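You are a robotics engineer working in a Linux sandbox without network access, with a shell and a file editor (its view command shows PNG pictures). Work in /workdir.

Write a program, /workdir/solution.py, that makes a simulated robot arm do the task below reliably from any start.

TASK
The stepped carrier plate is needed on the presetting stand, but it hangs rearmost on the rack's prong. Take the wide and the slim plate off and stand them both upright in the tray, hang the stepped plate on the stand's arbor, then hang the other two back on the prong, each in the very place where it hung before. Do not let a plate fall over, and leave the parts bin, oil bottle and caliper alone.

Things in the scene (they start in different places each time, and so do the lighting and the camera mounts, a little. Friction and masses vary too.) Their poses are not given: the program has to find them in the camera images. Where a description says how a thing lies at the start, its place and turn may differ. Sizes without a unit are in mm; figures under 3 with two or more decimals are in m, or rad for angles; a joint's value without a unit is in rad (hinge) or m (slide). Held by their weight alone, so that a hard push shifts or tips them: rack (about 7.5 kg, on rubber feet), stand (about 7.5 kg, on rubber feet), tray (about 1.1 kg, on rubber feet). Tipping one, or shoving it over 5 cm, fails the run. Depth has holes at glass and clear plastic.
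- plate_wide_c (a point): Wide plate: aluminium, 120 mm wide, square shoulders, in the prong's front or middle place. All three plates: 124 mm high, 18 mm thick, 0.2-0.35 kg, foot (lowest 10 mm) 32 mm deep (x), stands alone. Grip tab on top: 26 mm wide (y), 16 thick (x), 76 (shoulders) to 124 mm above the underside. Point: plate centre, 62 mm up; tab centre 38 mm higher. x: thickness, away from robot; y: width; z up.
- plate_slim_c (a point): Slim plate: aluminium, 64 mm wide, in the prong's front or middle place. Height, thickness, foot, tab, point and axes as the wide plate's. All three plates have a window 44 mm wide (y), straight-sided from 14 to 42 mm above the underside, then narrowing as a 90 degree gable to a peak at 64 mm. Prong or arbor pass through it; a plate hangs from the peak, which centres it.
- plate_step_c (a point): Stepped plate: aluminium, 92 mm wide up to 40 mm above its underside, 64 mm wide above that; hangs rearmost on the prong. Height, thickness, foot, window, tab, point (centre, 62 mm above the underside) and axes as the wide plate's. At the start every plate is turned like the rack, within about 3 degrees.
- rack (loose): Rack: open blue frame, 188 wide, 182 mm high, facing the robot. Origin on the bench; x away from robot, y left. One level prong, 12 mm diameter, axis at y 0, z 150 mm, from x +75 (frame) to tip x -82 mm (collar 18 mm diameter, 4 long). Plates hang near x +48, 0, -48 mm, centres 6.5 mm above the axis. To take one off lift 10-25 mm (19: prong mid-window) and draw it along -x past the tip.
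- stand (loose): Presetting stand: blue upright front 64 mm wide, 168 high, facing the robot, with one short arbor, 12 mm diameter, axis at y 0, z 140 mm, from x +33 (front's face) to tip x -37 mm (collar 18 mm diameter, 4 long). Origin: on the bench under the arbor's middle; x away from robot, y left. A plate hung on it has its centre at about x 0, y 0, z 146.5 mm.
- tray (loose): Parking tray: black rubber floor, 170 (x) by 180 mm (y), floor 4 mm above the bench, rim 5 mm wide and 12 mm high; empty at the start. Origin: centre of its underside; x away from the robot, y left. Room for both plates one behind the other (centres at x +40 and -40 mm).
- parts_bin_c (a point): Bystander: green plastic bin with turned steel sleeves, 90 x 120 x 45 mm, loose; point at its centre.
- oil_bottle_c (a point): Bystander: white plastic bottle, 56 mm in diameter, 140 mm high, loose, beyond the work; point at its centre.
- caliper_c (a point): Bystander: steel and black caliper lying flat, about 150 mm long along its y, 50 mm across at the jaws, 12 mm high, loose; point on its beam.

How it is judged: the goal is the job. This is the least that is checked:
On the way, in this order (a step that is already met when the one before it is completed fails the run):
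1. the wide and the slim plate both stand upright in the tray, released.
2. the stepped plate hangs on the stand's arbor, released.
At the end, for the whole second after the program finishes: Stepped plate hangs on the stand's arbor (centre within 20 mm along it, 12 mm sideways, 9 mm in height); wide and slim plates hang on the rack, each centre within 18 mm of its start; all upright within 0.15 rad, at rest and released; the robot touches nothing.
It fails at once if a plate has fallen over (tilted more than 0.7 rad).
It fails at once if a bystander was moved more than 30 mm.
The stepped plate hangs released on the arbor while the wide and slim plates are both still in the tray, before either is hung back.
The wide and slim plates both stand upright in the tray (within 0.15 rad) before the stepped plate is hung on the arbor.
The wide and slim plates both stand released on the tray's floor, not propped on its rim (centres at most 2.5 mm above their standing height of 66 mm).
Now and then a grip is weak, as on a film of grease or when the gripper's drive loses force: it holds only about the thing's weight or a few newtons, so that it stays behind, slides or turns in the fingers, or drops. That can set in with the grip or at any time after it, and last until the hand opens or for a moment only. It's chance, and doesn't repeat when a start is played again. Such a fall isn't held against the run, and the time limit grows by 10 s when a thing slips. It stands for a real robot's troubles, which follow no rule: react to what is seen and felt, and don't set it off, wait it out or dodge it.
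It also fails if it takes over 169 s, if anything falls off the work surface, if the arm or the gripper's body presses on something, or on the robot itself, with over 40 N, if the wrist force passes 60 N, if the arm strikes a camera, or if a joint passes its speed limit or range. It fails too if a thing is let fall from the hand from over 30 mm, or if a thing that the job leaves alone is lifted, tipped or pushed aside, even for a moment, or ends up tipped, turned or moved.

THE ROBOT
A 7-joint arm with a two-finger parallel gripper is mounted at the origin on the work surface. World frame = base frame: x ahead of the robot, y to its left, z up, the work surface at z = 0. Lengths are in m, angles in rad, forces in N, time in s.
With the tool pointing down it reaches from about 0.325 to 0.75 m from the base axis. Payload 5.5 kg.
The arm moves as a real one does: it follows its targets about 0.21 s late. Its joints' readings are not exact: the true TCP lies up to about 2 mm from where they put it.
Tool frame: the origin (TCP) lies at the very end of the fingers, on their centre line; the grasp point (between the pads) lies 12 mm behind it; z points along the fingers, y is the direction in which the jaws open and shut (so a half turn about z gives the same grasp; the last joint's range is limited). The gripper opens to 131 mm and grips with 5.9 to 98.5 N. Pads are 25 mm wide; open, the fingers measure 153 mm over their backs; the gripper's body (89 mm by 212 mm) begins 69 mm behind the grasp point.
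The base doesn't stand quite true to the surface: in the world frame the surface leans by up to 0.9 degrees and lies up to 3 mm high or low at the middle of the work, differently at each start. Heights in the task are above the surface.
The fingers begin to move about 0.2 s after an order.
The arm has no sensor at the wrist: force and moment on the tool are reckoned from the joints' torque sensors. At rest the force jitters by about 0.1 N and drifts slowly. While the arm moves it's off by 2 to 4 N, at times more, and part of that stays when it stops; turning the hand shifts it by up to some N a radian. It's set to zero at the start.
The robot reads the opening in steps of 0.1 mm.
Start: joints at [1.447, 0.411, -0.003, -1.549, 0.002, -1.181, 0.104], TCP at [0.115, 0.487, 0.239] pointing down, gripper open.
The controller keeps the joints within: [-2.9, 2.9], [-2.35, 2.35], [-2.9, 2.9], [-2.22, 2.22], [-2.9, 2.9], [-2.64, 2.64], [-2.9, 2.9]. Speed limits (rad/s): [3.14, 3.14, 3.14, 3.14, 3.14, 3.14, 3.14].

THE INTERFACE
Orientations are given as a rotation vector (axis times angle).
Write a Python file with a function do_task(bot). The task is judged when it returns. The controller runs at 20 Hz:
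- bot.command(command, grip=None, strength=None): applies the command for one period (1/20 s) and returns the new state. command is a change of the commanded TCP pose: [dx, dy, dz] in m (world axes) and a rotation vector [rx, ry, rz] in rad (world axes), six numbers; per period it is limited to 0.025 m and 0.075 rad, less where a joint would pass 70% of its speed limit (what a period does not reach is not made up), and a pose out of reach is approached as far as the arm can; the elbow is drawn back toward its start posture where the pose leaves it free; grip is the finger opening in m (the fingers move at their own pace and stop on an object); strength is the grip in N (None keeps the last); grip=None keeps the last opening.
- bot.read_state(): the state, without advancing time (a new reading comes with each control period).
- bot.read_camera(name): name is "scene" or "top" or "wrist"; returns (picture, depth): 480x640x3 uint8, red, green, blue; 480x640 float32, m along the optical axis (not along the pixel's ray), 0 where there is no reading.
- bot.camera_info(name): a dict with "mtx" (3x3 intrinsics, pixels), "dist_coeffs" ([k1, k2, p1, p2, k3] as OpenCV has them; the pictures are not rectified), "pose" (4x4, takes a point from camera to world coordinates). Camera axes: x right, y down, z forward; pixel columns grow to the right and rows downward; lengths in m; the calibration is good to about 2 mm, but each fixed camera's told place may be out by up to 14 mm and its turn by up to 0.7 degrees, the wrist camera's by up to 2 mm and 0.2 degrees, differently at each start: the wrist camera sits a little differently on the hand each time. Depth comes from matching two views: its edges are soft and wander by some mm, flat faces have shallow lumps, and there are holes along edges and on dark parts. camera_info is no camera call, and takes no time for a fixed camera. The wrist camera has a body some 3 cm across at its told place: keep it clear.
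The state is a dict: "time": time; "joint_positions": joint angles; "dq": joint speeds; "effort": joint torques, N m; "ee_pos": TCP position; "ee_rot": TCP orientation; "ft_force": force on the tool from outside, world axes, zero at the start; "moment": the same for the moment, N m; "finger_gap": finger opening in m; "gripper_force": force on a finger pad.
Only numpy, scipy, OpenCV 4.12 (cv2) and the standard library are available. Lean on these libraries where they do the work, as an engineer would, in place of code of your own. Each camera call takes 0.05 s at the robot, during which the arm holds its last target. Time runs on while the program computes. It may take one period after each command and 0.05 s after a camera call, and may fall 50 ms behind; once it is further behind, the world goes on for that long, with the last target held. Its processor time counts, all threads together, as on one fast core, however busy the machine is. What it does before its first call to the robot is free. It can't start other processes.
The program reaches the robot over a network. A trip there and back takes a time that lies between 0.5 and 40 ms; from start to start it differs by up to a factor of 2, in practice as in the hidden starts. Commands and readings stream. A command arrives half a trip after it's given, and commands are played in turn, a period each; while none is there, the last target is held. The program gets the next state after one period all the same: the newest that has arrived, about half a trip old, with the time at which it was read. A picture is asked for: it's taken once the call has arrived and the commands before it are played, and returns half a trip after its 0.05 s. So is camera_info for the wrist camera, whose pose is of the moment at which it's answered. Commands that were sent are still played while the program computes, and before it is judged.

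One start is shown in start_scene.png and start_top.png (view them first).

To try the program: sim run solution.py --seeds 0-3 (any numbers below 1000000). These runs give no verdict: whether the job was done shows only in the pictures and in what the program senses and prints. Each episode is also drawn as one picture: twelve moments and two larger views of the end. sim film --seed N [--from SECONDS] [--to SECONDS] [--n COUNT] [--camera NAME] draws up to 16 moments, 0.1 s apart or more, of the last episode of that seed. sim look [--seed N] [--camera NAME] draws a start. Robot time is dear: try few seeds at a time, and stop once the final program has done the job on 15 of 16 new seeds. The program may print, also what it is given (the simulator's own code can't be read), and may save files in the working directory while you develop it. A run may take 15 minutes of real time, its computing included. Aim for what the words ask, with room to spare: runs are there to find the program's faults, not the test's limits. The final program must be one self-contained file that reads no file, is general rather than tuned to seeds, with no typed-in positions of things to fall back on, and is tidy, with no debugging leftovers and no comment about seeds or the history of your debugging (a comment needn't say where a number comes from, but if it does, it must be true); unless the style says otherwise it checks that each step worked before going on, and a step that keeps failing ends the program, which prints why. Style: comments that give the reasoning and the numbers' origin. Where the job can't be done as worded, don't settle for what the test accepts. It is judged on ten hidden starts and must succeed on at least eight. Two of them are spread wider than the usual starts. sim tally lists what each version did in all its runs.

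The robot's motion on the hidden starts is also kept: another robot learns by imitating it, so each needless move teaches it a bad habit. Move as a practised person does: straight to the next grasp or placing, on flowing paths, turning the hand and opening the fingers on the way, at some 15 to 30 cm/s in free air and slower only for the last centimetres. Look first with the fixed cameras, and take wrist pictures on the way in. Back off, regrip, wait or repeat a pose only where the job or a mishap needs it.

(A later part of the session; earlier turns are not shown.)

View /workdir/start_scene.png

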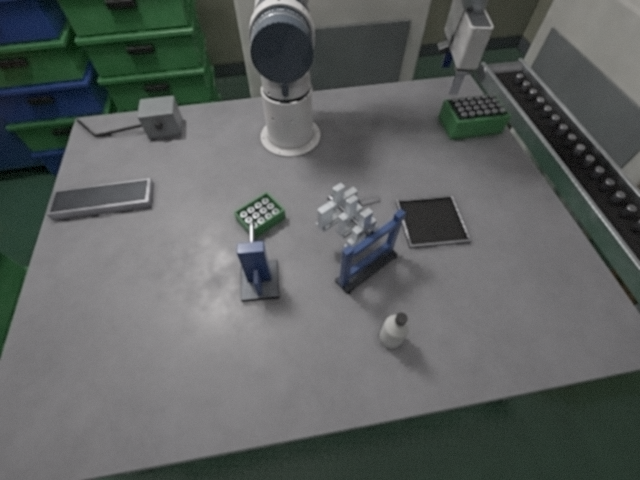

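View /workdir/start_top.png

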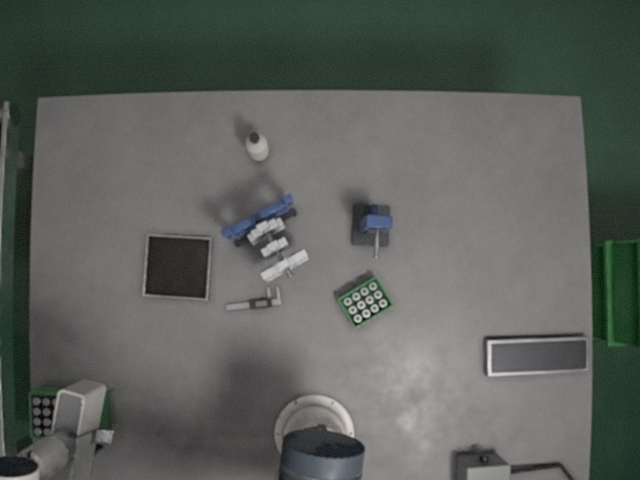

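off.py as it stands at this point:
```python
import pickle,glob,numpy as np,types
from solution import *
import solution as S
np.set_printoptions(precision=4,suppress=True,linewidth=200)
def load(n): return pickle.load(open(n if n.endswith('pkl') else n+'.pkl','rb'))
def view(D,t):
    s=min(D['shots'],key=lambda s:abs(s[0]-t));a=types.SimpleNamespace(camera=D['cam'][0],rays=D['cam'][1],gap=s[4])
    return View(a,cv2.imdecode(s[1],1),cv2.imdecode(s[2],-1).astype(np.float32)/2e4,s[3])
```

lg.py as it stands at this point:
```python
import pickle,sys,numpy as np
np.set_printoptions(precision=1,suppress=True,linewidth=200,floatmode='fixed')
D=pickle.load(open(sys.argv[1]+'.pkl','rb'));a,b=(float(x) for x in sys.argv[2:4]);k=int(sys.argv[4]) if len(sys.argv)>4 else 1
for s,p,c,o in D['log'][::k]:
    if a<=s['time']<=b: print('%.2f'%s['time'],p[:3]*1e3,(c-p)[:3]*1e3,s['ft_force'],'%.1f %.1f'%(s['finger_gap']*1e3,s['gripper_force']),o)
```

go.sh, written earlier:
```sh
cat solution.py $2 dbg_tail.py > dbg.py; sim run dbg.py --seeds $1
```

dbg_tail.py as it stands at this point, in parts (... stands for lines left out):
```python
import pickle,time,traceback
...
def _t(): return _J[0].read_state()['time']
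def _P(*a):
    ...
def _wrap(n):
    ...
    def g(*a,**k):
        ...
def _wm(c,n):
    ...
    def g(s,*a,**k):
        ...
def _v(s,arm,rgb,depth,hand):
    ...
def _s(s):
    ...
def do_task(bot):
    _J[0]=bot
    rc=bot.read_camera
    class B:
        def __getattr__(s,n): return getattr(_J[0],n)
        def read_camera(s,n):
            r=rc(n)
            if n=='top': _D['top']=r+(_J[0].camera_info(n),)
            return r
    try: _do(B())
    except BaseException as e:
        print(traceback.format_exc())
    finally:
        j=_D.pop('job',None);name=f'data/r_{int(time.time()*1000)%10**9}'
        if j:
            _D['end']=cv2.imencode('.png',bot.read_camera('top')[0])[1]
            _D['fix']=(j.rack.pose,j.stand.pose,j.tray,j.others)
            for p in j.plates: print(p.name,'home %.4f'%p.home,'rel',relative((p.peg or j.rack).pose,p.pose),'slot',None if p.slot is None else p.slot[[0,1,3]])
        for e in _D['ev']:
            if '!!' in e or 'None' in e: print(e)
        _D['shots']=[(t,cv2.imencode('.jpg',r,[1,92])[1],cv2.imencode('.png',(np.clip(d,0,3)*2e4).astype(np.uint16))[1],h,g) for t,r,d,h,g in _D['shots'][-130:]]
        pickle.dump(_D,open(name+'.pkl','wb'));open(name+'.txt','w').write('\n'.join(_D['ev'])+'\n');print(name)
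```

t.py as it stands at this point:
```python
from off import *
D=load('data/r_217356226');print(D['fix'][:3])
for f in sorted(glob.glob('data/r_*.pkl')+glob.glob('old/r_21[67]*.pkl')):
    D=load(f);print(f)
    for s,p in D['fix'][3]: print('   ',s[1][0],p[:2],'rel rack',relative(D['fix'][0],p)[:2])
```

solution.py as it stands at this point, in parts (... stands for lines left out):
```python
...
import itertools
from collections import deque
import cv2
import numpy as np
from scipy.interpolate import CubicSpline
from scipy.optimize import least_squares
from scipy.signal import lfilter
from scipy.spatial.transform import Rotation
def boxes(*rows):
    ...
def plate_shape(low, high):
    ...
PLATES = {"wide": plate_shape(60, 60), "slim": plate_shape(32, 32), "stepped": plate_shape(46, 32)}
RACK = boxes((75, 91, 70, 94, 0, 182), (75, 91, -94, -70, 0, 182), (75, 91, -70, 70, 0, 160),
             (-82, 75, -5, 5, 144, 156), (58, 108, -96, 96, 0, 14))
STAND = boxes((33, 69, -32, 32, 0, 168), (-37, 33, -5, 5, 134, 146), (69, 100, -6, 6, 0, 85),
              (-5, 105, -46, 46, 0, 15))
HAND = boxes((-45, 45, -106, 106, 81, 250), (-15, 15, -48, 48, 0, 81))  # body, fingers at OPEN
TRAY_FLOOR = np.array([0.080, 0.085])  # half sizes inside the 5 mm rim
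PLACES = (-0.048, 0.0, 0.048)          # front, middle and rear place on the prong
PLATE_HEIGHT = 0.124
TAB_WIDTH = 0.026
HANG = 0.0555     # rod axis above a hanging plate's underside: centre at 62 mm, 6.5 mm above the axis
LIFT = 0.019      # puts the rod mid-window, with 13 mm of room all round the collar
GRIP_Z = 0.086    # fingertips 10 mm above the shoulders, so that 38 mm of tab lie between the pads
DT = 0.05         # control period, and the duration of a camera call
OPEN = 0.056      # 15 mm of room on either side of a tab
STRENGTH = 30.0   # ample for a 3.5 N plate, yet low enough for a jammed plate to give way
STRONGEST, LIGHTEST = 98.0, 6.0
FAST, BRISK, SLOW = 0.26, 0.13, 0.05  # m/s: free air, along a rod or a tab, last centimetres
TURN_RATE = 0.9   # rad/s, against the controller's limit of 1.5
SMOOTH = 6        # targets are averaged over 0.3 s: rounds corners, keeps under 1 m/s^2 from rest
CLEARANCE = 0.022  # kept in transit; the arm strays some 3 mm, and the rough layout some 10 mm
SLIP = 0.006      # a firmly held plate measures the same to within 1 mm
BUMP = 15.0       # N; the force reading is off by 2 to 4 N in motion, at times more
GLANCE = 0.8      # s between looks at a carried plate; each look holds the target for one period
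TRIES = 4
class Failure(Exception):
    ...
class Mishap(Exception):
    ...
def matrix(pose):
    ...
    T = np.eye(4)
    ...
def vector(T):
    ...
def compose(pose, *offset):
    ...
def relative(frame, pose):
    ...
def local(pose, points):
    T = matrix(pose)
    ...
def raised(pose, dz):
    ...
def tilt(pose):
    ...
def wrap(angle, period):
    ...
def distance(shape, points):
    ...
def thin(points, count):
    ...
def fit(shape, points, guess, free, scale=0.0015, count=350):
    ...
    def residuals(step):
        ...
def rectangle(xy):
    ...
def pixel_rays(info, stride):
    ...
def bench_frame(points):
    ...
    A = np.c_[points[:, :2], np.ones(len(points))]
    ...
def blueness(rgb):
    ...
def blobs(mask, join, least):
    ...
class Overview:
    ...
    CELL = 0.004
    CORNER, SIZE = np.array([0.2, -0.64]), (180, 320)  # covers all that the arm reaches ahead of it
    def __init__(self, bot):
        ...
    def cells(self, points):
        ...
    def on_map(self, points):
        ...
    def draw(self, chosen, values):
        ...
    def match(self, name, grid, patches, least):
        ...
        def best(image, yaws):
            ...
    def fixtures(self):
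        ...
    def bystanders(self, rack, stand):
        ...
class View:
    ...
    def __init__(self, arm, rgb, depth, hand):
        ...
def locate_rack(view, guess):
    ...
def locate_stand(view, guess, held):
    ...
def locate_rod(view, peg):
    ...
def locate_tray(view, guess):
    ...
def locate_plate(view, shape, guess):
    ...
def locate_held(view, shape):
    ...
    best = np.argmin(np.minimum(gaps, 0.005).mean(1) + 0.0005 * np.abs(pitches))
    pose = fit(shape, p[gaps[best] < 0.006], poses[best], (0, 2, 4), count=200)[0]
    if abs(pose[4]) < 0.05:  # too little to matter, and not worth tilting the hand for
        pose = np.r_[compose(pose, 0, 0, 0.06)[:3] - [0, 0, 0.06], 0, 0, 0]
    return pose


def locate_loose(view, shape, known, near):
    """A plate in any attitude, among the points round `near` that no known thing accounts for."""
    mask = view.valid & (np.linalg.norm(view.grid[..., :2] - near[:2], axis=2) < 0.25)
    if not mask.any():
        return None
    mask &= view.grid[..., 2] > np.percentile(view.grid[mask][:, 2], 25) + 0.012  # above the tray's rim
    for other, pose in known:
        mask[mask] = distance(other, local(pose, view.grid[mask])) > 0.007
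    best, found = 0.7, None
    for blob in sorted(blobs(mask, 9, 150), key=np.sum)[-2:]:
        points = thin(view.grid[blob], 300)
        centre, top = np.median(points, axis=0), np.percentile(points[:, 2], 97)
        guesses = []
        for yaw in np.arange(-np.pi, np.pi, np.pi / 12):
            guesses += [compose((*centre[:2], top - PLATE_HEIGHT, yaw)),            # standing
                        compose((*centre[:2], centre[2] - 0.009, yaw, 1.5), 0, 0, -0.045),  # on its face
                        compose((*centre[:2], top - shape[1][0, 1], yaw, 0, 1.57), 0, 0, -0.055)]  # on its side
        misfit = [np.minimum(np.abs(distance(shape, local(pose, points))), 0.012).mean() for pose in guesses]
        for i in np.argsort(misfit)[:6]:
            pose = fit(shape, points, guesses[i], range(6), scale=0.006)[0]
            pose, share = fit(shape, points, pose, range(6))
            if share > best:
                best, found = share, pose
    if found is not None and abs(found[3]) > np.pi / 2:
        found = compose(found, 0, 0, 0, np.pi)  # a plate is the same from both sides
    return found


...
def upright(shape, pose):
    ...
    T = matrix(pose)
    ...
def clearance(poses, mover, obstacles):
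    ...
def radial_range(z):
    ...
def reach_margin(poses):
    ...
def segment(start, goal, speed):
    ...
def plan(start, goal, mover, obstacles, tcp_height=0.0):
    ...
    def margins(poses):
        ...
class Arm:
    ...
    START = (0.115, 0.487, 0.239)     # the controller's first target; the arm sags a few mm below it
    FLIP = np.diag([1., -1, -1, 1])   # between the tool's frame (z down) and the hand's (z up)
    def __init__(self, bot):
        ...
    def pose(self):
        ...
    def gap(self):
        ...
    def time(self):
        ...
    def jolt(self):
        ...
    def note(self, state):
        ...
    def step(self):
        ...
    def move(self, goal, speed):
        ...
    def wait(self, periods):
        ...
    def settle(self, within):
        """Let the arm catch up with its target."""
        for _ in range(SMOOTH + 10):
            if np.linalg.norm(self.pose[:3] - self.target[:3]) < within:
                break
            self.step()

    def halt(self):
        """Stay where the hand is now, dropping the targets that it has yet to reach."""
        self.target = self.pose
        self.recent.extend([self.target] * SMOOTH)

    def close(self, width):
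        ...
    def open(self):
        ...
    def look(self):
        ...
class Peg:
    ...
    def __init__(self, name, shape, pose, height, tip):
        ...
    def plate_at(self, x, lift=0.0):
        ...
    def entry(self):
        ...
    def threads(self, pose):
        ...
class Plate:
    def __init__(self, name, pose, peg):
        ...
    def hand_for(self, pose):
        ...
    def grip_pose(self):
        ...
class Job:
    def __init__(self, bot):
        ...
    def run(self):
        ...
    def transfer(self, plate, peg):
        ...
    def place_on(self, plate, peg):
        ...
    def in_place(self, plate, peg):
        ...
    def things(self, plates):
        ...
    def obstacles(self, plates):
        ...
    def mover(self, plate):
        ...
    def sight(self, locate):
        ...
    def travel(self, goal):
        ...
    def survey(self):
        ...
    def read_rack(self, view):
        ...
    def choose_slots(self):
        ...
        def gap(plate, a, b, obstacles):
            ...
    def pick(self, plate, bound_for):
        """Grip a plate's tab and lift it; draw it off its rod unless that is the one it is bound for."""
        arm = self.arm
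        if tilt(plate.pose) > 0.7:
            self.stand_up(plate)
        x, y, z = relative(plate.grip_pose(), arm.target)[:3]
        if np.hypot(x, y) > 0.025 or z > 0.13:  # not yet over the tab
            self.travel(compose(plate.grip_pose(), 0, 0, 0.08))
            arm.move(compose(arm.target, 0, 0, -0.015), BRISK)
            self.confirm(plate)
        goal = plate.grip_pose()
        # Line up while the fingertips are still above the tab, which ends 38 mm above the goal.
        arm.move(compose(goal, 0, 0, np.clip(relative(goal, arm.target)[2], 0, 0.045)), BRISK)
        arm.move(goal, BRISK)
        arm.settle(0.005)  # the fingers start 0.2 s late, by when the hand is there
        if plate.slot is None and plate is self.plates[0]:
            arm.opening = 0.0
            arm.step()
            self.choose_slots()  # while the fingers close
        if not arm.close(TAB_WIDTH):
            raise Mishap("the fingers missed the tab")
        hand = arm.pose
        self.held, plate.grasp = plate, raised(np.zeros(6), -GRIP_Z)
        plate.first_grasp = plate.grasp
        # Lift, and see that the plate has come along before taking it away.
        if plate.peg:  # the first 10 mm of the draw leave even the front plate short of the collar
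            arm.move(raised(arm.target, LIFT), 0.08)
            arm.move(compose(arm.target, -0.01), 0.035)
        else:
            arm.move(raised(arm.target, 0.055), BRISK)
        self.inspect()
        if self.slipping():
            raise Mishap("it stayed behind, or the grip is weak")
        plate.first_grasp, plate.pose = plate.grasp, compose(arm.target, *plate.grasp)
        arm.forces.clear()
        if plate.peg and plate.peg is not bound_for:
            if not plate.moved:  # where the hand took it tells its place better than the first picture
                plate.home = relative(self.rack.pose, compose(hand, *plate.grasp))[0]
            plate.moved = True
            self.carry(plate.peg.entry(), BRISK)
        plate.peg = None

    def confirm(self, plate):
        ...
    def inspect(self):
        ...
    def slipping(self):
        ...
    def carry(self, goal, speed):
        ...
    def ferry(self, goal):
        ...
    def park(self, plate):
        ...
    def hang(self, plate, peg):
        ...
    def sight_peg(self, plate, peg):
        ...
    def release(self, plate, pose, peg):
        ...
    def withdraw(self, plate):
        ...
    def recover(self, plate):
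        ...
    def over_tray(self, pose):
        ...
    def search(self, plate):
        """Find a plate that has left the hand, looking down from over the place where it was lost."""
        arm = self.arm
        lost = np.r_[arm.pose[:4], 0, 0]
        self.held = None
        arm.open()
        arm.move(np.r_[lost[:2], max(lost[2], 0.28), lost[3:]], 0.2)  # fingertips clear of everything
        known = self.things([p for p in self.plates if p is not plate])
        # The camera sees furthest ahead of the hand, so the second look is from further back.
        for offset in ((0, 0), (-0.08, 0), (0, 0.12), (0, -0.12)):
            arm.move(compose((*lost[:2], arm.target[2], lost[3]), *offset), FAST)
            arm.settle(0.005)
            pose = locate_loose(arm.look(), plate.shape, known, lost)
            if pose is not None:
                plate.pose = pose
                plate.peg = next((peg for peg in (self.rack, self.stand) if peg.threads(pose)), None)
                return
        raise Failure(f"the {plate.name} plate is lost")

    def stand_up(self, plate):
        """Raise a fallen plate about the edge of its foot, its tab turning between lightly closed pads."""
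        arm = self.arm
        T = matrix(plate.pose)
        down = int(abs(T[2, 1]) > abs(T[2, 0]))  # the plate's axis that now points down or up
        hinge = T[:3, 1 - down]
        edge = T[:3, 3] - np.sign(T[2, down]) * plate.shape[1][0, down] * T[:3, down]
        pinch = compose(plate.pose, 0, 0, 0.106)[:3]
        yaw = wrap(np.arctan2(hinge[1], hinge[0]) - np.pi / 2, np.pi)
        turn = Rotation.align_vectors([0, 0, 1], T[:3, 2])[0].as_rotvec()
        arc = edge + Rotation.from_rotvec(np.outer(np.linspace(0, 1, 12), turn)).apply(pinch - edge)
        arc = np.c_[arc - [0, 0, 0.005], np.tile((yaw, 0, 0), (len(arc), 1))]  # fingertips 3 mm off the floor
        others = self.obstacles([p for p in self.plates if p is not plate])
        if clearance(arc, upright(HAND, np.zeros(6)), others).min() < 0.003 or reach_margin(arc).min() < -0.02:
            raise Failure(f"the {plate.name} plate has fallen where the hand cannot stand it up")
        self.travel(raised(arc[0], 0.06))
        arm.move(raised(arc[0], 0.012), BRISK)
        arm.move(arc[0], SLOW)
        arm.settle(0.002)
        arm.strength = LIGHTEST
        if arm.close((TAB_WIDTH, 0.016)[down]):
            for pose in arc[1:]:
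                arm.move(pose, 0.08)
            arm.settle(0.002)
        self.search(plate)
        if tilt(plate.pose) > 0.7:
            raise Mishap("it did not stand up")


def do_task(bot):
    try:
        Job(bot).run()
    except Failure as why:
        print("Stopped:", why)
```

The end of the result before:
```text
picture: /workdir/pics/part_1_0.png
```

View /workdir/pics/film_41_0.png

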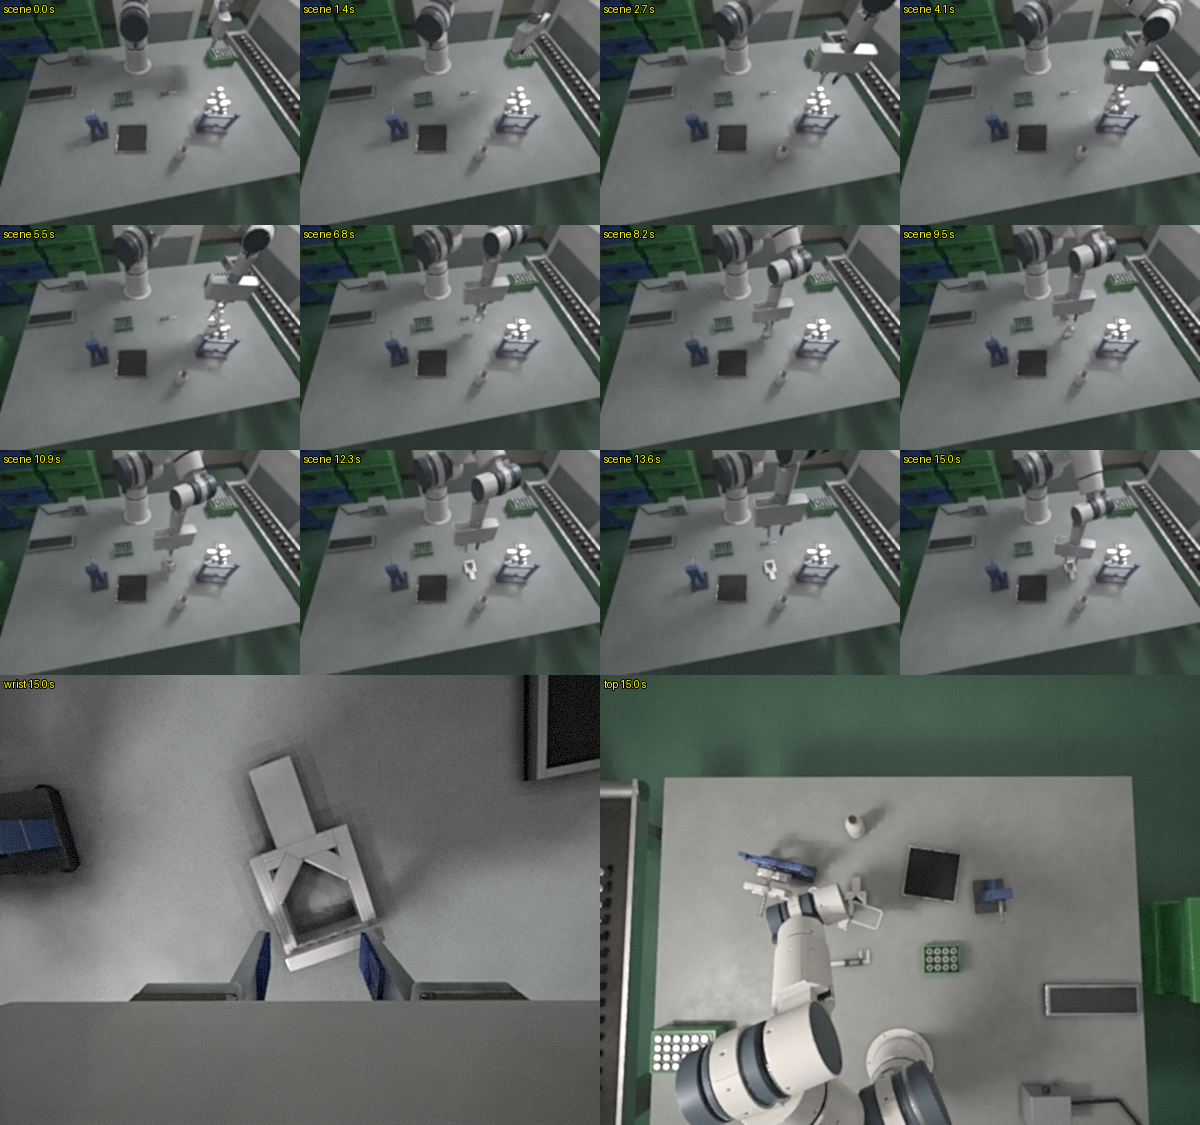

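```bash
cd /workdir; python3 - <<'E'
s=open('solution.py').read()
a=s.index('    best, found = 0.7, None');b=s.index('    if found is not None and abs(found[3])')
s=s[:a]+'''    best, found = 0.002, None  # a true fit leaves the points about 1 mm off the surface

    def misfit(pose):
        return np.minimum(np.abs(distance(shape, local(pose, points))), 0.012).mean()

    for blob in sorted(blobs(mask, 9, 150), key=np.sum)[-2:]:
        points = thin(view.grid[blob], 300)
        top = np.percentile(points[:, 2], 97)
        # Standing, on its face or on its side: (pitch, roll, depth of the plate's centre below its top).
        for pitch, roll, sunk in ((0, 0, 0.062), (1.63, 0, 0.02), (0, 1.57, shape[1][0, 1])):
            guesses = []
            for yaw in np.arange(0, np.pi, np.pi / 12):
                middle = np.percentile(local((0, 0, 0, yaw), points), (1, 99), axis=0).mean(0)
                x, y = compose((0, 0, 0, yaw), *middle)[:2]
                guesses.append([compose((x, y, top - sunk, yaw + flip, pitch, roll), 0, 0, -PLATE_HEIGHT / 2)
                                for flip in (0, np.pi)])
            # Foot and tab are easily confused at first, so both ways round are fitted in full.
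            for guess in min(guesses, key=lambda pair: min(map(misfit, pair))):
                pose = fit(shape, points, fit(shape, points, guess, range(6), scale=0.006)[0], range(6))[0]
                if misfit(pose) < best:
                    best, found = misfit(pose), pose
'''+s[b:]
s=s.replace('''    def halt(self):''','''    def reach(self, goal, speed, within):
        """Bring the open fingers round something, stopping if they strike it."""
        for self.target in [*segment(self.target, goal, speed)] + [goal] * (SMOOTH + 10):
            self.step()
            if np.linalg.norm(self.jolt) > BUMP:
                raise Mishap("the fingers struck something")
            if self.target is goal and np.linalg.norm(self.pose[:3] - goal[:3]) < within:
                break

    def halt(self):''')
s=s.replace('''        arm.move(goal, BRISK)
        arm.settle(0.005)  # the''','''        arm.reach(goal, BRISK, 0.005)  # the''')
s=s.replace('''        arm.move(raised(arc[0], 0.012), BRISK)
        arm.move(arc[0], SLOW)
        arm.settle(0.002)
''','''        arm.reach(arc[0], SLOW, 0.002)
''')
open('solution.py','w').write(s)
s=open('dbg_tail.py').read()
s=s.replace("            _D['end']=cv2.imencode('.png',bot.read_camera('top')[0])[1]\n","            try: _D['end']=cv2.imencode('.png',bot.read_camera('top')[0])[1]\n            except BaseException: pass\n")
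open('dbg_tail.py','w').write(s)
E
cat > t.py <<'E'
from off import *
import re,time
for f,names in (('old/r_216973588',['slim']),('old/r_217029140',['wide','slim','slim']),('old/r_217271539',['slim','wide']),('old/r_217356226',['slim'])):
    D=load(f)
    for e,n in zip([e for e in open(f+'.txt') if 'locate_loose' in e],names):
        t=float(e.split()[0]);t=max(s[0] for s in D['shots'] if s[0]<t);v=view(D,t)
        k=[(RACK,D['fix'][0]),(STAND,D['fix'][1])]+D['fix'][3]+[(PLATES['wide'],compose(D['fix'][0],x,0,.0945)) for x in (0,.05)]+[(PLATES['wide'],compose(D['fix'][2],.04))]*(t>35)
        t0=time.time();p=locate_loose(v,PLATES[n],k,v.hand);print(e.strip(),'\n    ',p,time.time()-t0)
E
python3 t.py; bash go.sh 0-0 top.py; grep -E "loose|stand_up|!!" data/r_*.txt
```

```text
8.60     locate_loose [ 0.4177  0.0574  0.0305 -0.5991  0.0469 -1.5767] 319ms 
     [ 0.4178  0.0574  0.0305 -0.5992  0.0472 -1.5767] 0.47092556953430176
8.49     locate_loose [ 0.4962  0.1627  0.0074  0.7587  0.11   -0.1199] 223ms 
     [ 0.4963  0.1627  0.0074  0.7569  0.1094 -0.1199] 0.2376546859741211
42.65     locate_loose None 138ms 
     None 0.3299095630645752
43.61     locate_loose [ 0.5254  0.1149  0.0235  1.4844 -1.4299  2.7729] 161ms 
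     None 0.2598106861114502
8.93     locate_loose [ 0.5135  0.1548  0.     -0.0174 -0.1513 -0.0121] 154ms 
     [ 0.4943  0.156  -0.001  -0.0187  0.0176  0.0058] 0.1683666706085205
27.46     locate_loose [ 0.4479  0.096  -0.0012 -0.131   0.0104  0.0015] 168ms 
     [ 0.4479  0.0962 -0.0012 -0.1322  0.0111  0.0035] 0.25468015670776367
41.92     locate_loose [ 0.4438  0.344   0.0313 -0.2003  0.0616 -1.5772] 211ms 
     [ 0.4461  0.3435  0.0312 -0.1337  0.0317 -1.5734] 0.2505788803100586
seed 0: ran (71.03 s, 1.44 s of it while the program computed)
  peaks (forces smoothed over 0.04 s; joint_speed as a share of its limit): {'wrist_N': 8.71, 'joint_speed': 0.23}
  printed:
    slim fallen [ 0.4751  0.1385  0.0154 -0.1117 -1.5023 -3.0326]
    slim plate: it did not stand up
    slim plate: it did not stand up
    slim plate: it did not stand up
    slim plate: it did not stand up
    slim plate: it did not stand up
    slim plate: it did not stand up
    slim plate: it did not stand up
    the slim plate has fallen where the hand cannot stand it up
    Stopped: the slim plate has fallen where the hand cannot stand it up
    slim home -0.0496 rel [-0.1876 -0.2974  0.0162  0.2415 -1.5027  3.1098] slot [0.04 0.   0.  ]
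    wide home -0.0001 rel [-0.0001 -0.0018  0.0947 -0.0022  0.     -0.0033] slot [-0.04  0.    0.  ]
    stepped home 0.0474 rel [ 0.0474  0.0043  0.0948 -0.0378  0.      0.0055] slot None
     20.81 !! stand_up Mishap('it did not stand up')
     20.81 !! pick Mishap('it did not stand up')
     28.81 !! stand_up Mishap('it did not stand up')
     28.81 !! pick Mishap('it did not stand up')
     36.81 !! stand_up Mishap('it did not stand up')
     36.81 !! pick Mishap('it did not stand up')
     44.90 !! stand_up Mishap('it did not stand up')
     44.90 !! pick Mishap('it did not stand up')
     52.96 !! stand_up Mishap('it did not stand up')
     52.96 !! pick Mishap('it did not stand up')
     61.00 !! stand_up Mishap('it did not stand up')
     61.00 !! pick Mishap('it did not stand up')
     69.00 !! stand_up Mishap('it did not stand up')
     69.00 !! pick Mishap('it did not stand up')
     69.53 !! stand_up Failure('the slim plate has fallen where the hand cannot stand it up')
     69.53 !! pick Failure('the slim plate has fallen where the hand cannot stand it up')
     69.53 !! stand_up Failure('the slim plate has fallen where the hand cannot stand it up')
     69.53 !! pick Failure('the slim plate has fallen where the hand cannot stand it up')
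    data/r_217608273
seed 0 drawn, picture: /workdir/pics/film_42_0.png
1 run
 13.38     locate_loose [ 0.4751  0.1385  0.0154 -0.1117 -1.5023 -3.0326] 250ms
 13.38 stand_up slim
 20.81     locate_loose [ 0.4494  0.1383  0.015  -0.2205 -1.5073 -2.9182] 275ms
 20.81 !! stand_up Mishap('it did not stand up')
 20.81 !! pick Mishap('it did not stand up')
 21.35     locate_loose [ 0.4484  0.1398  0.0157 -0.0005 -1.5011 -3.1391] 283ms
 21.35 stand_up slim
 28.81     locate_loose [ 0.4226  0.1388  0.0155 -0.1058 -1.5016 -3.0174] 234ms
 28.81 !! stand_up Mishap('it did not stand up')
 28.81 !! pick Mishap('it did not stand up')
 29.33     locate_loose [ 0.4225  0.139   0.0155 -0.0721 -1.5019 -3.0807] 273ms
 29.33 stand_up slim
 36.81     locate_loose [ 0.3976  0.138   0.0153 -0.087  -1.5026 -3.0438] 259ms
 36.81 !! stand_up Mishap('it did not stand up')
 36.81 !! pick Mishap('it did not stand up')
 37.33     locate_loose [ 0.3985  0.143   0.0152  0.1645 -1.5015  2.9477] 234ms
 37.33 stand_up slim
 44.90     locate_loose [ 0.3699  0.1429  0.0155 -0.0262 -1.5032 -3.1399] 299ms
 44.90 !! stand_up Mishap('it did not stand up')
 44.90 !! pick Mishap('it did not stand up')
 45.42     locate_loose [ 0.3704  0.1426  0.0157 -0.2559 -1.4978 -2.9176] 212ms
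 45.42 stand_up slim
 52.96     locate_loose [ 0.3489  0.1446  0.0152  0.0033 -1.5047  3.1218] 253ms
 52.96 !! stand_up Mishap('it did not stand up')
 52.96 !! pick Mishap('it did not stand up')
 53.48     locate_loose [ 0.3493  0.1445  0.015  -0.0354 -1.508  -3.1257] 206ms
 53.48 stand_up slim
 61.00     locate_loose [ 0.3204  0.1469  0.0153 -0.0266 -1.5049  3.1329] 257ms
 61.00 !! stand_up Mishap('it did not stand up')
 61.00 !! pick Mishap('it did not stand up')
 61.53     locate_loose [ 0.3206  0.1448  0.0151 -0.1102 -1.5071 -3.0562] 242ms
 61.53 stand_up slim
 69.00     locate_loose [ 0.2895  0.1441  0.0155 -0.0838 -1.5024 -3.0878] 248ms
 69.00 !! stand_up Mishap('it did not stand up')
 69.00 !! pick Mishap('it did not stand up')
 69.53     locate_loose [ 0.2892  0.1477  0.0154 -0.004  -1.5027  3.1098] 264ms
 69.53 stand_up slim
 69.53 !! stand_up Failure('the slim plate has fallen where the hand cannot stand it up')
 69.53 !! pick Failure('the slim plate has fallen where the hand cannot stand it up')
 69.53 stand_up slim
 69.53 !! stand_up Failure('the slim plate has fallen where the hand cannot stand it up')
 69.53 !! pick Failure('the slim plate has fallen where the hand cannot stand it up')
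```

```bash
cd /workdir; sim film --seed 0 --from 15.8 --to 20.4 --n 16 --camera wrist;  python3 lg.py data/r_217608273 15.5 19.6 2
```

```text
picture: /workdir/pics/part_2_0.png
15.58 [580.9 138.0  14.2] [-0.1  0.3 -8.5] [ 5.8 -7.9  0.1] 56.0 0.0 0.056
15.68 [580.7 137.9   9.6] [ 0.1  0.3 -6.0] [ 7.3 -6.3 -0.0] 56.0 0.0 0.056
15.78 [580.6 137.9   6.1] [ 0.3  0.4 -2.9] [ 7.0 -5.9 -0.4] 56.0 0.0 0.056
15.88 [580.6 137.8   4.2] [ 0.3  0.4 -1.0] [ 5.7 -5.6  0.1] 56.0 0.0 0.0
15.98 [580.7 137.9   3.5] [ 0.1  0.4 -0.3] [ 5.8 -4.9  0.0] 56.0 0.0 0.0
16.08 [580.8 137.9   3.2] [ 0.0  0.4 -0.0] [ 5.7 -5.1  0.1] 50.9 0.0 0.0
16.18 [580.8 138.0   3.0] [-0.0  0.2  0.2] [ 6.2 -3.6 -0.5] 30.5 0.0 0.0
16.28 [580.8 137.9   3.0] [-0.0  0.4  0.2] [ 5.5 -4.9  1.6] 26.4 5.9 0.0
16.38 [580.8 137.9   3.0] [-0.3  0.4  2.2] [ 5.4 -5.0  2.3] 26.4 5.9 0.0
16.48 [580.8 137.9   3.0] [-1.0  0.4  6.8] [ 6.2 -5.0  3.0] 26.4 5.9 0.0
16.58 [580.2 137.7   3.0] [-1.9  0.5 13.9] [ 7.8 -4.7  0.4] 26.4 5.9 0.0
16.68 [576.6 136.7   6.3] [-0.2  1.5 18.4] [ 4.2 -4.8 -4.3] 26.2 5.9 0.0
16.78 [577.4 136.4  14.9] [-3.6  1.8 17.2] [ 5.5 -6.2 -5.5] 25.9 6.0 0.0
16.88 [576.7 136.4  23.6] [-5.8  1.9 15.9] [ 6.9 -7.2 -2.8] 25.9 6.0 0.0
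16.98 [574.0 137.1  31.2] [-6.8  1.2 15.4] [ 6.6 -8.5 -3.6] 25.9 6.0 0.0
17.08 [570.5 139.5  38.3] [-7.5 -1.2 15.1] [ 6.2 -5.9 -1.2] 25.9 6.0 0.0
17.18 [566.8 139.4  45.5] [-8.4 -1.1 14.3] [ 5.8 -5.7 -3.7] 25.9 6.0 0.0
17.28 [562.7 138.5  52.5] [-9.4 -0.2 13.5] [ 6.7 -7.1 -3.9] 25.9 6.0 0.0
17.38 [558.1 138.4  59.0] [-10.3  -0.0  12.6] [ 6.6 -8.2 -3.9] 25.9 6.0 0.0
17.48 [553.0 138.3  65.1] [-11.2   0.1  11.8] [ 5.0 -9.7 -4.4] 25.9 6.0 0.0
17.58 [547.5 138.2  70.9] [-12.0   0.2  10.9] [ 4.9 -8.1 -6.1] 25.9 6.0 0.0
17.68 [541.6 138.1  76.2] [-12.8   0.3   9.9] [ 4.5 -7.4 -5.4] 25.9 6.0 0.0
17.78 [535.3 138.0  81.0] [-13.4   0.3   8.9] [ 4.9 -5.1 -3.0] 25.9 6.0 0.0
17.88 [528.3 137.9  85.5] [-13.6   0.5   7.8] [ 6.2 -5.4 -4.0] 25.9 6.0 0.0
17.98 [520.6 137.6  89.2] [-13.4   0.8   6.7] [ 6.8 -7.0 -1.8] 25.9 6.0 0.0
18.08 [513.8 137.8  92.4] [-14.3   0.6   5.7] [ 8.0 -5.6 -1.6] 25.9 6.0 0.0
18.18 [506.7 138.0  95.2] [-15.0   0.5   4.5] [ 7.3 -5.9 -3.7] 25.9 6.0 0.0
18.28 [499.3 138.1  97.4] [-15.5   0.4   3.4] [ 7.6 -7.2 -3.6] 25.9 6.0 0.0
18.38 [491.6 138.2  99.0] [-15.7   0.3   2.2] [ 7.1 -7.8 -2.6] 25.9 6.0 0.0
18.48 [483.7 138.2 100.0] [-15.8   0.3   1.1] [ 7.8 -7.6 -2.2] 25.9 6.0 0.0
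18.58 [475.9 138.3 100.4] [-14.0   0.3   0.3] [ 7.4 -7.1 -2.0] 25.9 6.0 0.0
18.68 [468.8 138.3 100.5] [-10.2   0.2  -0.0] [ 5.4 -5.6 -3.0] 25.9 6.0 0.0
18.78 [463.5 138.4 100.4] [-5.5  0.2  0.0] [ 5.8 -5.7 -3.8] 25.9 6.0 0.0
18.88 [460.5 138.3 100.3] [-2.5  0.2  0.2] [ 6.7 -7.1 -3.8] 25.9 6.0 0.0
18.98 [459.1 138.2 100.1] [-1.2  0.3  0.4] [ 7.2 -7.5 -3.6] 25.7 30.0 0.056
19.08 [458.7 138.1 100.1] [-0.7  0.4  0.4] [ 7.8 -7.6 -2.6] 25.7 30.0 0.056
19.18 [458.4 138.1 100.1] [-0.4  0.5  0.3] [ 7.5 -7.2 -1.0] 30.8 0.0 0.056
19.28 [458.1 138.1 100.1] [-0.2  0.5  2.0] [ 7.5 -7.0 -1.2] 49.9 0.0 0.056
19.38 [458.1 138.1 100.4] [-0.0  0.4 10.0] [ 6.9 -7.1 -2.0] 55.3 0.0 0.056
19.48 [456.0 137.3 103.3] [ 2.2  1.2 22.0] [ 6.9 -6.4 -1.9] 55.9 0.0 0.056
19.58 [455.3 137.2 112.5] [ 3.1  1.3 32.9] [ 7.7 -4.9 -1.8] 56.0 0.0 0.056
```

View /workdir/pics/part_2_0.png

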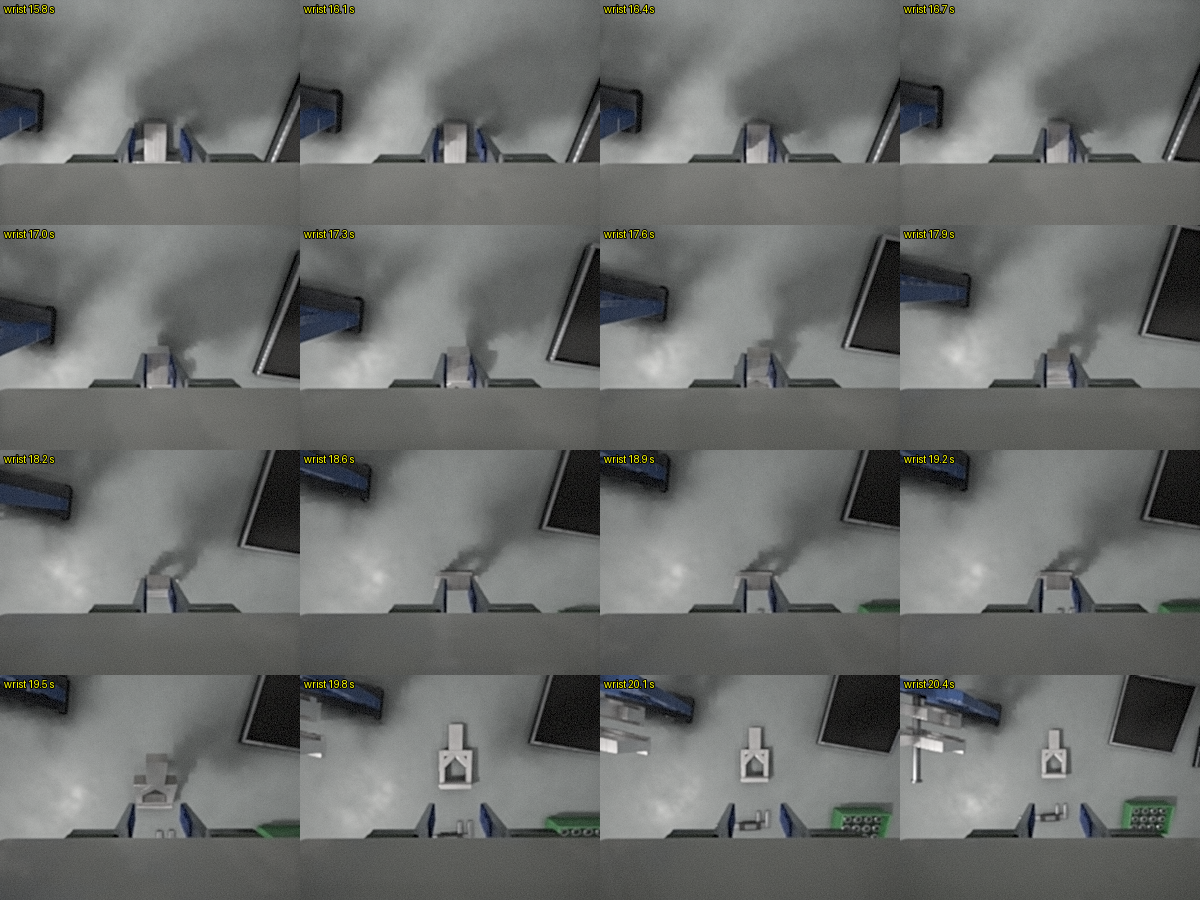

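```bash
cd /workdir; python3 - <<'E'
s=open('solution.py').read()
a=s.index('        if arm.close((TAB_WIDTH, 0.016)');b=s.index('\n\ndef do_task')
s=s[:a]+'''        if not arm.close((TAB_WIDTH, 0.016)[down]):
            raise Mishap("the fingers missed the tab")
        for pose in arc[1:]:
            arm.move(pose, 0.08)
        # Friction in the pads leaves it some 0.3 rad short. Coming from its side it settles from
        # there; from its face it would fall back, so it is lifted, measured and set down plumb.
        if down == 0:
            arm.move(raised(arm.target, 0.015), SLOW)
            arm.strength, self.held = STRENGTH, plate
        arm.settle(0.002)
        self.recover(plate)
        if tilt(plate.pose) > 0.7:
            raise Mishap("it did not stand up")
'''+s[b:]
s=s.replace("    best, found = 0.002, None  # a true fit leaves the points about 1 mm off the surface","    best, found = 0.003, None  # most that the points may lie off the surface, on average")
open('solution.py','w').write(s)
E
python3 t.py | sed -n 5,8p; mv data/r_* old; bash go.sh 0-0 top.py; grep -E "loose|stand_up|!!" data/r_*.txt
```

```text
42.65     locate_loose None 138ms 
     [ 0.5308  0.1156  0.0234  1.4255 -1.4324  2.8807] 0.3119959831237793
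43.61     locate_loose [ 0.5254  0.1149  0.0235  1.4844 -1.4299  2.7729] 161ms 
     [ 0.5239  0.1134  0.044   1.4313 -1.39    2.8531] 0.2531912326812744
seed 0: ran (70.92 s, 0.63 s of it while the program computed)
  peaks (forces smoothed over 0.04 s; joint_speed as a share of its limit): {'wrist_N': 14.97, 'joint_speed': 0.43}
  printed:
    slim fallen [ 0.4751  0.1385  0.0154 -0.1117 -1.5023 -3.0326]
    parked [ 0.6473 -0.114   0.0032 -0.1544  0.      0.0057]
    slim fallen [ 0.4978  0.0271 -0.001  -0.0146  0.0058  0.0015]
    parked [ 0.6466 -0.1162  0.0031 -0.1881  0.      0.0036]
    wide fallen [ 0.5163  0.1389  0.0155  0.0507  1.5003 -3.1093]
    parked [ 0.5684 -0.1046  0.0042 -0.1684  0.      0.0003]
    slim home -0.0496 rel [ 0.2231 -0.4666  0.004   0.0573  0.      0.0036] slot [0.04 0.   0.  ]
    wide home 0.0022 rel [ 0.1445 -0.4743  0.0051  0.077   0.      0.0003] slot [-0.04  0.    0.  ]
    stepped home 0.0474 rel [ 0.0474  0.0043  0.0948 -0.0378  0.      0.0055] slot None
    data/r_217781609
seed 0 drawn, picture: /workdir/pics/film_43_0.png
1 run
 13.38     locate_loose [ 0.4751  0.1385  0.0154 -0.1117 -1.5023 -3.0326] 256ms
 13.38 stand_up slim
 36.86     locate_loose [ 0.4978  0.0271 -0.001  -0.0146  0.0058  0.0015] 205ms
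 56.12     locate_loose [ 0.5163  0.1389  0.0155  0.0507  1.5003 -3.1093] 258ms
 56.12 stand_up wide
```

```bash
cd /workdir; sed -i 's/best, found = 0.003, None/best, found = 0.0025, None/' solution.py; cat > top2.py <<'E'

def _run(s):
    s.survey();f,m,r=s.plates;a=s.arm
    s.pick(f,None);spot=np.array([0.5,0.17,-0.001,0,0,0]);s.ferry(raised(spot,.06));s.carry(spot+[0,0,.029,0,0,.9],SLOW);a.settle(.002);a.opening=0.1;a.wait(20)
    s.search(f);print('fallen',f.pose);s.transfer(f,None);print('parked',f.pose)
Job.run=_run
E
mv data/r_* old; bash go.sh 0-0 top2.py | grep -v drawn; mv data/r_* old;  bash go.sh 20-27 | grep -v drawn
```

```text
seed 0: ran (18.97 s, 0.2 s of it while the program computed)
  peaks (forces smoothed over 0.04 s; joint_speed as a share of its limit): {'wrist_N': 7.45, 'joint_speed': 0.4}
  printed:
    fallen [ 0.5019  0.1943 -0.0011  0.0865  0.015   0.0243]
    parked [ 0.6473 -0.1165  0.003  -0.1634  0.      0.0025]
    slim home -0.0508 rel [ 0.2196 -0.4671  0.0037  0.0757  0.      0.0025] slot [0.04 0.   0.  ]
    wide home -0.0008 rel [-0.0008  0.0014  0.0946  0.0057  0.     -0.0043] slot [-0.04  0.    0.  ]
    stepped home 0.0471 rel [ 0.0471  0.0046  0.0947 -0.0475  0.     -0.0019] slot None
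    data/r_217835207
1 run
seed 20: ran (51.09 s, 0.38 s of it while the program computed)
  peaks (forces smoothed over 0.04 s; joint_speed as a share of its limit): {'wrist_N': 12.35, 'joint_speed': 0.26}
  printed:
    wide home -0.0492 rel [-0.0485  0.0014  0.0948 -0.0009  0.      0.0207] slot [0.04 0.   0.  ]
    slim home -0.0025 rel [-0.0018  0.0022  0.0938  0.0083  0.      0.0372] slot [-0.04  0.    0.  ]
    stepped home 0.0474 rel [0.0002 0.0026 0.0839 0.017  0.     0.0508] slot None
     12.68     locate_plate None 2ms
    data/r_217927829
seed 21: ran (53.18 s, 0.42 s of it while the program computed)
  peaks (forces smoothed over 0.04 s; joint_speed as a share of its limit): {'wrist_N': 9.9, 'joint_speed': 0.24}
  printed:
    stepped plate: it stayed behind, or the grip is weak
    slim home -0.0484 rel [-0.0485  0.0023  0.093  -0.003   0.      0.037 ] slot [0.04 0.   0.  ]
    wide home -0.0005 rel [ 0.0005  0.003   0.0933 -0.0083  0.      0.0463] slot [-0.04  0.    0.  ]
    stepped home 0.0485 rel [0.0002 0.0007 0.0834 0.0053 0.     0.0145] slot None
     24.24 !! pick Mishap('it stayed behind, or the grip is weak')
    data/r_217940245
seed 22: ran (51.83 s, 0.41 s of it while the program computed)
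  peaks (forces smoothed over 0.04 s; joint_speed as a share of its limit): {'wrist_N': 13.74, 'joint_speed': 0.25}
  printed:
    wide home -0.0507 rel [-0.0511 -0.0002  0.093   0.0069  0.      0.0151] slot [0.04 0.   0.  ]
    slim home -0.0015 rel [-0.0019  0.0026  0.0932 -0.0047  0.      0.0441] slot [-0.04  0.    0.  ]
    stepped home 0.0488 rel [-0.0002 -0.0001  0.0836 -0.0011  0.      0.0198] slot None
    data/r_217927828
seed 23: ran (45.97 s, 0.39 s of it while the program computed)
  peaks (forces smoothed over 0.04 s; joint_speed as a share of its limit): {'wrist_N': 7.99, 'joint_speed': 0.28}
  printed:
    slim home -0.0495 rel [-0.0495 -0.0001  0.0934 -0.0106  0.     -0.0016] slot [0.04 0.   0.  ]
    wide home 0.0008 rel [0.0011 0.0017 0.0947 0.0063 0.     0.018 ] slot [-0.04  0.    0.  ]
    stepped home 0.0494 rel [0.0002 0.0017 0.0838 0.0141 0.     0.028 ] slot None
    data/r_217917067
seed 24: ran (51.44 s, 0.38 s of it while the program computed)
  peaks (forces smoothed over 0.04 s; joint_speed as a share of its limit): {'wrist_N': 6.39, 'joint_speed': 0.23}
  printed:
    wide home -0.0488 rel [-0.0488  0.0011  0.0939  0.007   0.      0.0355] slot [0.04 0.   0.  ]
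    slim home 0.0007 rel [0.0008 0.0017 0.0954 0.0029 0.     0.0359] slot [-0.04  0.    0.  ]
    stepped home 0.0487 rel [ 0.0001  0.0011  0.0836 -0.0015  0.      0.0174] slot None
    data/r_218014480
seed 25: ran (50.15 s, 0.43 s of it while the program computed)
  peaks (forces smoothed over 0.04 s; joint_speed as a share of its limit): {'wrist_N': 9.46, 'joint_speed': 0.29}
  printed:
    wide home -0.0520 rel [-0.0521  0.0003  0.0941  0.0015  0.      0.0219] slot [0.04 0.   0.  ]
    slim home 0.0003 rel [ 0.0009  0.0047  0.0935 -0.0088  0.      0.0495] slot [-0.04  0.    0.  ]
    stepped home 0.0497 rel [ 0.0008  0.0009  0.0841  0.0338  0.     -0.0095] slot None
    data/r_218025117
seed 26: ran (45.01 s, 0.35 s of it while the program computed)
  peaks (forces smoothed over 0.04 s; joint_speed as a share of its limit): {'wrist_N': 9.57, 'joint_speed': 0.29}
  printed:
    wide home -0.0477 rel [-0.0476  0.0014  0.0945  0.0059  0.     -0.0041] slot [0.04 0.   0.  ]
    slim home 0.0007 rel [ 0.0005  0.0025  0.095   0.0107 -0.      0.043 ] slot [-0.04  0.    0.  ]
    stepped home 0.0497 rel [0.0009 0.0004 0.0836 0.0353 0.     0.0067] slot None
    data/r_218038922
seed 27: ran (50.2 s, 0.37 s of it while the program computed)
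  peaks (forces smoothed over 0.04 s; joint_speed as a share of its limit): {'wrist_N': 12.79, 'joint_speed': 0.28}
  printed:
    wide home -0.0482 rel [-0.0481 -0.0009  0.094   0.0106  0.      0.0132] slot [0.04 0.   0.  ]
    slim home -0.0018 rel [-0.0014  0.0011  0.0932  0.0063  0.      0.0256] slot [-0.04  0.    0.  ]
    stepped home 0.0501 rel [ 0.0009  0.0022  0.0833  0.0276  0.     -0.0116] slot None
    data/r_218033198
8 run
```

```bash
cd /workdir; python3 lg.py data/r_217940245 23.2 26 2; awk '$1>22.5&&$1<28' data/r_217940245.txt; awk '$1>11&&$1<13.5' data/r_217927829.txt; cat > t.py <<'E'
from off import *
o=[]
for f in sorted(glob.glob('data/r_*.pkl'))[1:]:
    D=load(f);a=D['top'][0];b=cv2.imdecode(D['end'],1)
    o.append(np.dstack([a[60:400,60:560,1],b[60:400,60:560,1],b[60:400,60:560,1]]))
    L=D['log'];t=np.array([s[0]['time'] for s in L]);dt=np.diff(t);print(f,(dt>0.07).sum(),[(round(t[i],1),round(dt[i],2)) for i in np.flatnonzero(dt>0.12)], 'maxjolt',round(max(np.linalg.norm(L[i][0]['ft_force']-np.median([l[0]['ft_force'] for l in L[i-10:i]],0)) for i in range(10,len(L)) if np.linalg.norm(L[i][1][:3]-L[i][2][:3])>0.02),1))
cv2.imwrite('a.png',np.vstack([np.hstack(o[:4]),np.hstack(o[4:])]))
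P=np.array([s[1][:3] for s in L]);v=np.linalg.norm(np.diff(P,axis=0),axis=1)/dt
print(' '.join(('*' if d>0.08 else '')+'%d'%(x*100) for x,d in list(zip(v,dt))[:620]))
E
python3 t.py | sed 's/np.float64//g'; sim tally | tail -3
```

View /workdir/a.png

```text
23.29 [664.1 262.1 177.5] [-0.1  0.3 -0.8] [ 1.4 -1.2  1.3] 56.0 0.0 0.0
23.39 [664.0 262.1 176.9] [-0.0  0.3 -0.2] [ 1.6 -0.8  1.1] 41.4 0.0 0.0
23.49 [664.0 261.5 176.7] [-0.0  0.9 -0.0] [ 1.3 -2.4  2.1] 25.8 29.9 0.0
23.59 [664.0 261.5 176.7] [-0.0  0.9  0.6] [ 2.1 -2.3  2.6] 25.8 29.9 0.0
23.69 [664.1 261.3 176.6] [-0.1  1.2  3.9] [ 1.4 -1.9  1.9] 25.9 10.2 0.0
23.79 [663.9 261.4 176.6] [0.1 1.1 9.6] [ 2.7 -1.9  1.1] 25.9 6.1 0.0
23.89 [662.3 260.9 177.9] [ 0.9  1.5 14.0] [ 0.8  1.7 -0.5] 25.9 6.1 0.0
23.99 [662.3 260.8 181.8] [-1.0  1.4 13.3] [ 0.7  0.5 -0.4] 25.9 6.1 0.0
24.14 [661.2 261.0 188.5] [-3.0  0.9  7.2] [ 1.2 -1.7 -2.1] 25.9 6.1 0.0
24.24 [661.7 261.0 194.6] [0.0 0.0 0.0] [ 2.6 -1.0 -2.1] 25.9 6.1 0.0
24.34 [658.3 262.1 195.4] [ 3.4 -1.1 -0.8] [ 1.4 -1.5 -1.7] 26.3 6.1 0.0
24.49 [658.8 261.8 195.2] [ 2.9 -0.8 -0.6] [ 1.6 -1.6 -2.0] 26.2 6.1 0.0
24.59 [658.8 262.8 195.5] [ 2.9 -2.0 -0.7] [ 0.7 -1.4 -1.8] 26.4 6.1 0.0
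24.69 [660.2 262.4 196.6] [ 1.7 -2.8 -1.3] [ 0.9 -2.0 -1.4] 26.3 6.1 0.0
24.79 [660.7 263.2 196.5] [ 1.3 -4.7 -1.0] [ 0.5 -2.1 -1.2] 26.4 6.1 0.0
24.89 [661.4 262.1 195.7] [ 0.7 -4.4 -0.2] [ 1.7 -1.1 -0.2] 26.2 6.1 0.0275
24.99 [661.8 260.1 195.2] [ 0.3 -2.4 -0.0] [ 1.0  1.8 -0.2] 26.1 6.1 0.0275
25.09 [661.9 259.0 195.0] [ 0.2 -1.3  0.2] [ 0.7  2.2 -0.4] 26.3 6.1 0.056
25.19 [662.2 256.9 194.9] [-0.1  0.8  0.3] [1.6 0.4 0.2] 27.4 0.0 0.056
25.29 [662.2 256.5 194.8] [-0.1  1.2  0.4] [1.1 0.5 0.1] 32.6 0.0 0.056
25.44 [662.2 256.3 194.8] [-0.1  1.4  0.4] [1.1 0.2 0.0] 54.2 0.0 0.056
25.54 [662.3 256.4 194.8] [-0.0  1.3  0.4] [1.2 0.3 0.1] 55.8 0.0 0.056
25.64 [662.1 256.9 194.7] [ 0.4  0.8 -2.6] [1.2 0.1 0.3] 56.0 0.0 0.056
25.74 [662.1 256.9 194.2] [ 0.8  0.8 -8.2] [ 1.0 -0.7  0.4] 56.0 0.0 0.056
25.84 [663.8 258.1 191.7] [ -0.8  -0.4 -11.9] [ 0.7 -0.4  0.9] 56.0 0.0 0.056
25.94 [663.2 259.4 185.6] [-0.2 -1.7 -8.8] [ 0.8 -0.0  1.2] 56.0 0.0 0.056
 24.24     locate_held [ 0.0022  0.     -0.0943  0.      0.      0.    ] 15ms
 24.24 !! pick Mishap('it stayed behind, or the grip is weak')
 24.24 recover stepped
 24.54     locate_held [ 0.0036  0.     -0.1042  0.      0.      0.    ] 15ms
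 24.54 release stepped  rack
 25.34 confirm stepped
 25.49     locate_plate [0.6625 0.263  0.091  0.0885 0.     0.055 ] 14ms
 25.49 pick stepped stand
 27.20     locate_held [-0.0003  0.     -0.0854  0.      0.      0.    ] 15ms
 11.02     locate_plate [ 0.5982 -0.4062  0.0018 -0.0323  0.     -0.0006] 18ms
 11.02 pick slim 
 11.02     plan [[0.57, -0.318, 0.258, -0.147], [0.537, -0.197, 0.258, -0.303], [0.512, -0.106, 0.258, -0.42]] 3ms
 12.52 confirm slim
 12.68     locate_plate None 2ms
 12.93     locate_plate [ 0.5127 -0.1067  0.0923 -0.3991 -0.     -0.0007] 11ms
data/r_217927828.pkl 41 [] maxjolt 10.0
data/r_217927829.pkl 41 [] maxjolt 11.0
data/r_217940245.pkl 43 [] maxjolt 6.7
data/r_218014480.pkl 40 [] maxjolt 9.2
data/r_218025117.pkl 41 [] maxjolt 8.5
data/r_218033198.pkl 37 [] maxjolt 10.6
data/r_218038922.pkl 36 [] maxjolt 8.8
version 15, dbg.py: 1 runs, on seeds 0; peak wrist force 8 N, highest fall 1 mm, largest shift of a thing to be left alone 550 mm
version 16, dbg.py: 8 runs, on seeds 20-27; peak wrist force 14 N, highest fall 0 mm, largest shift of a thing to be left alone 4 mm
The program as it stands hasn't run.
Traceback (most recent call last):
  File "/workdir/t.py", line 7, in <module>
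    cv2.imwrite('a.png',np.vstack([np.hstack(o[:4]),np.hstack(o[4:])]))
                        ~~~~~~~~~^^^^^^^^^^^^^^^^^^^^^^^^^^^^^^^^^^^^^
ValueError: all the input array dimensions except for the concatenation axis must match exactly, but along dimension 1, the array at index 0 has size 2000 and the array at index 1 has size 1500
```

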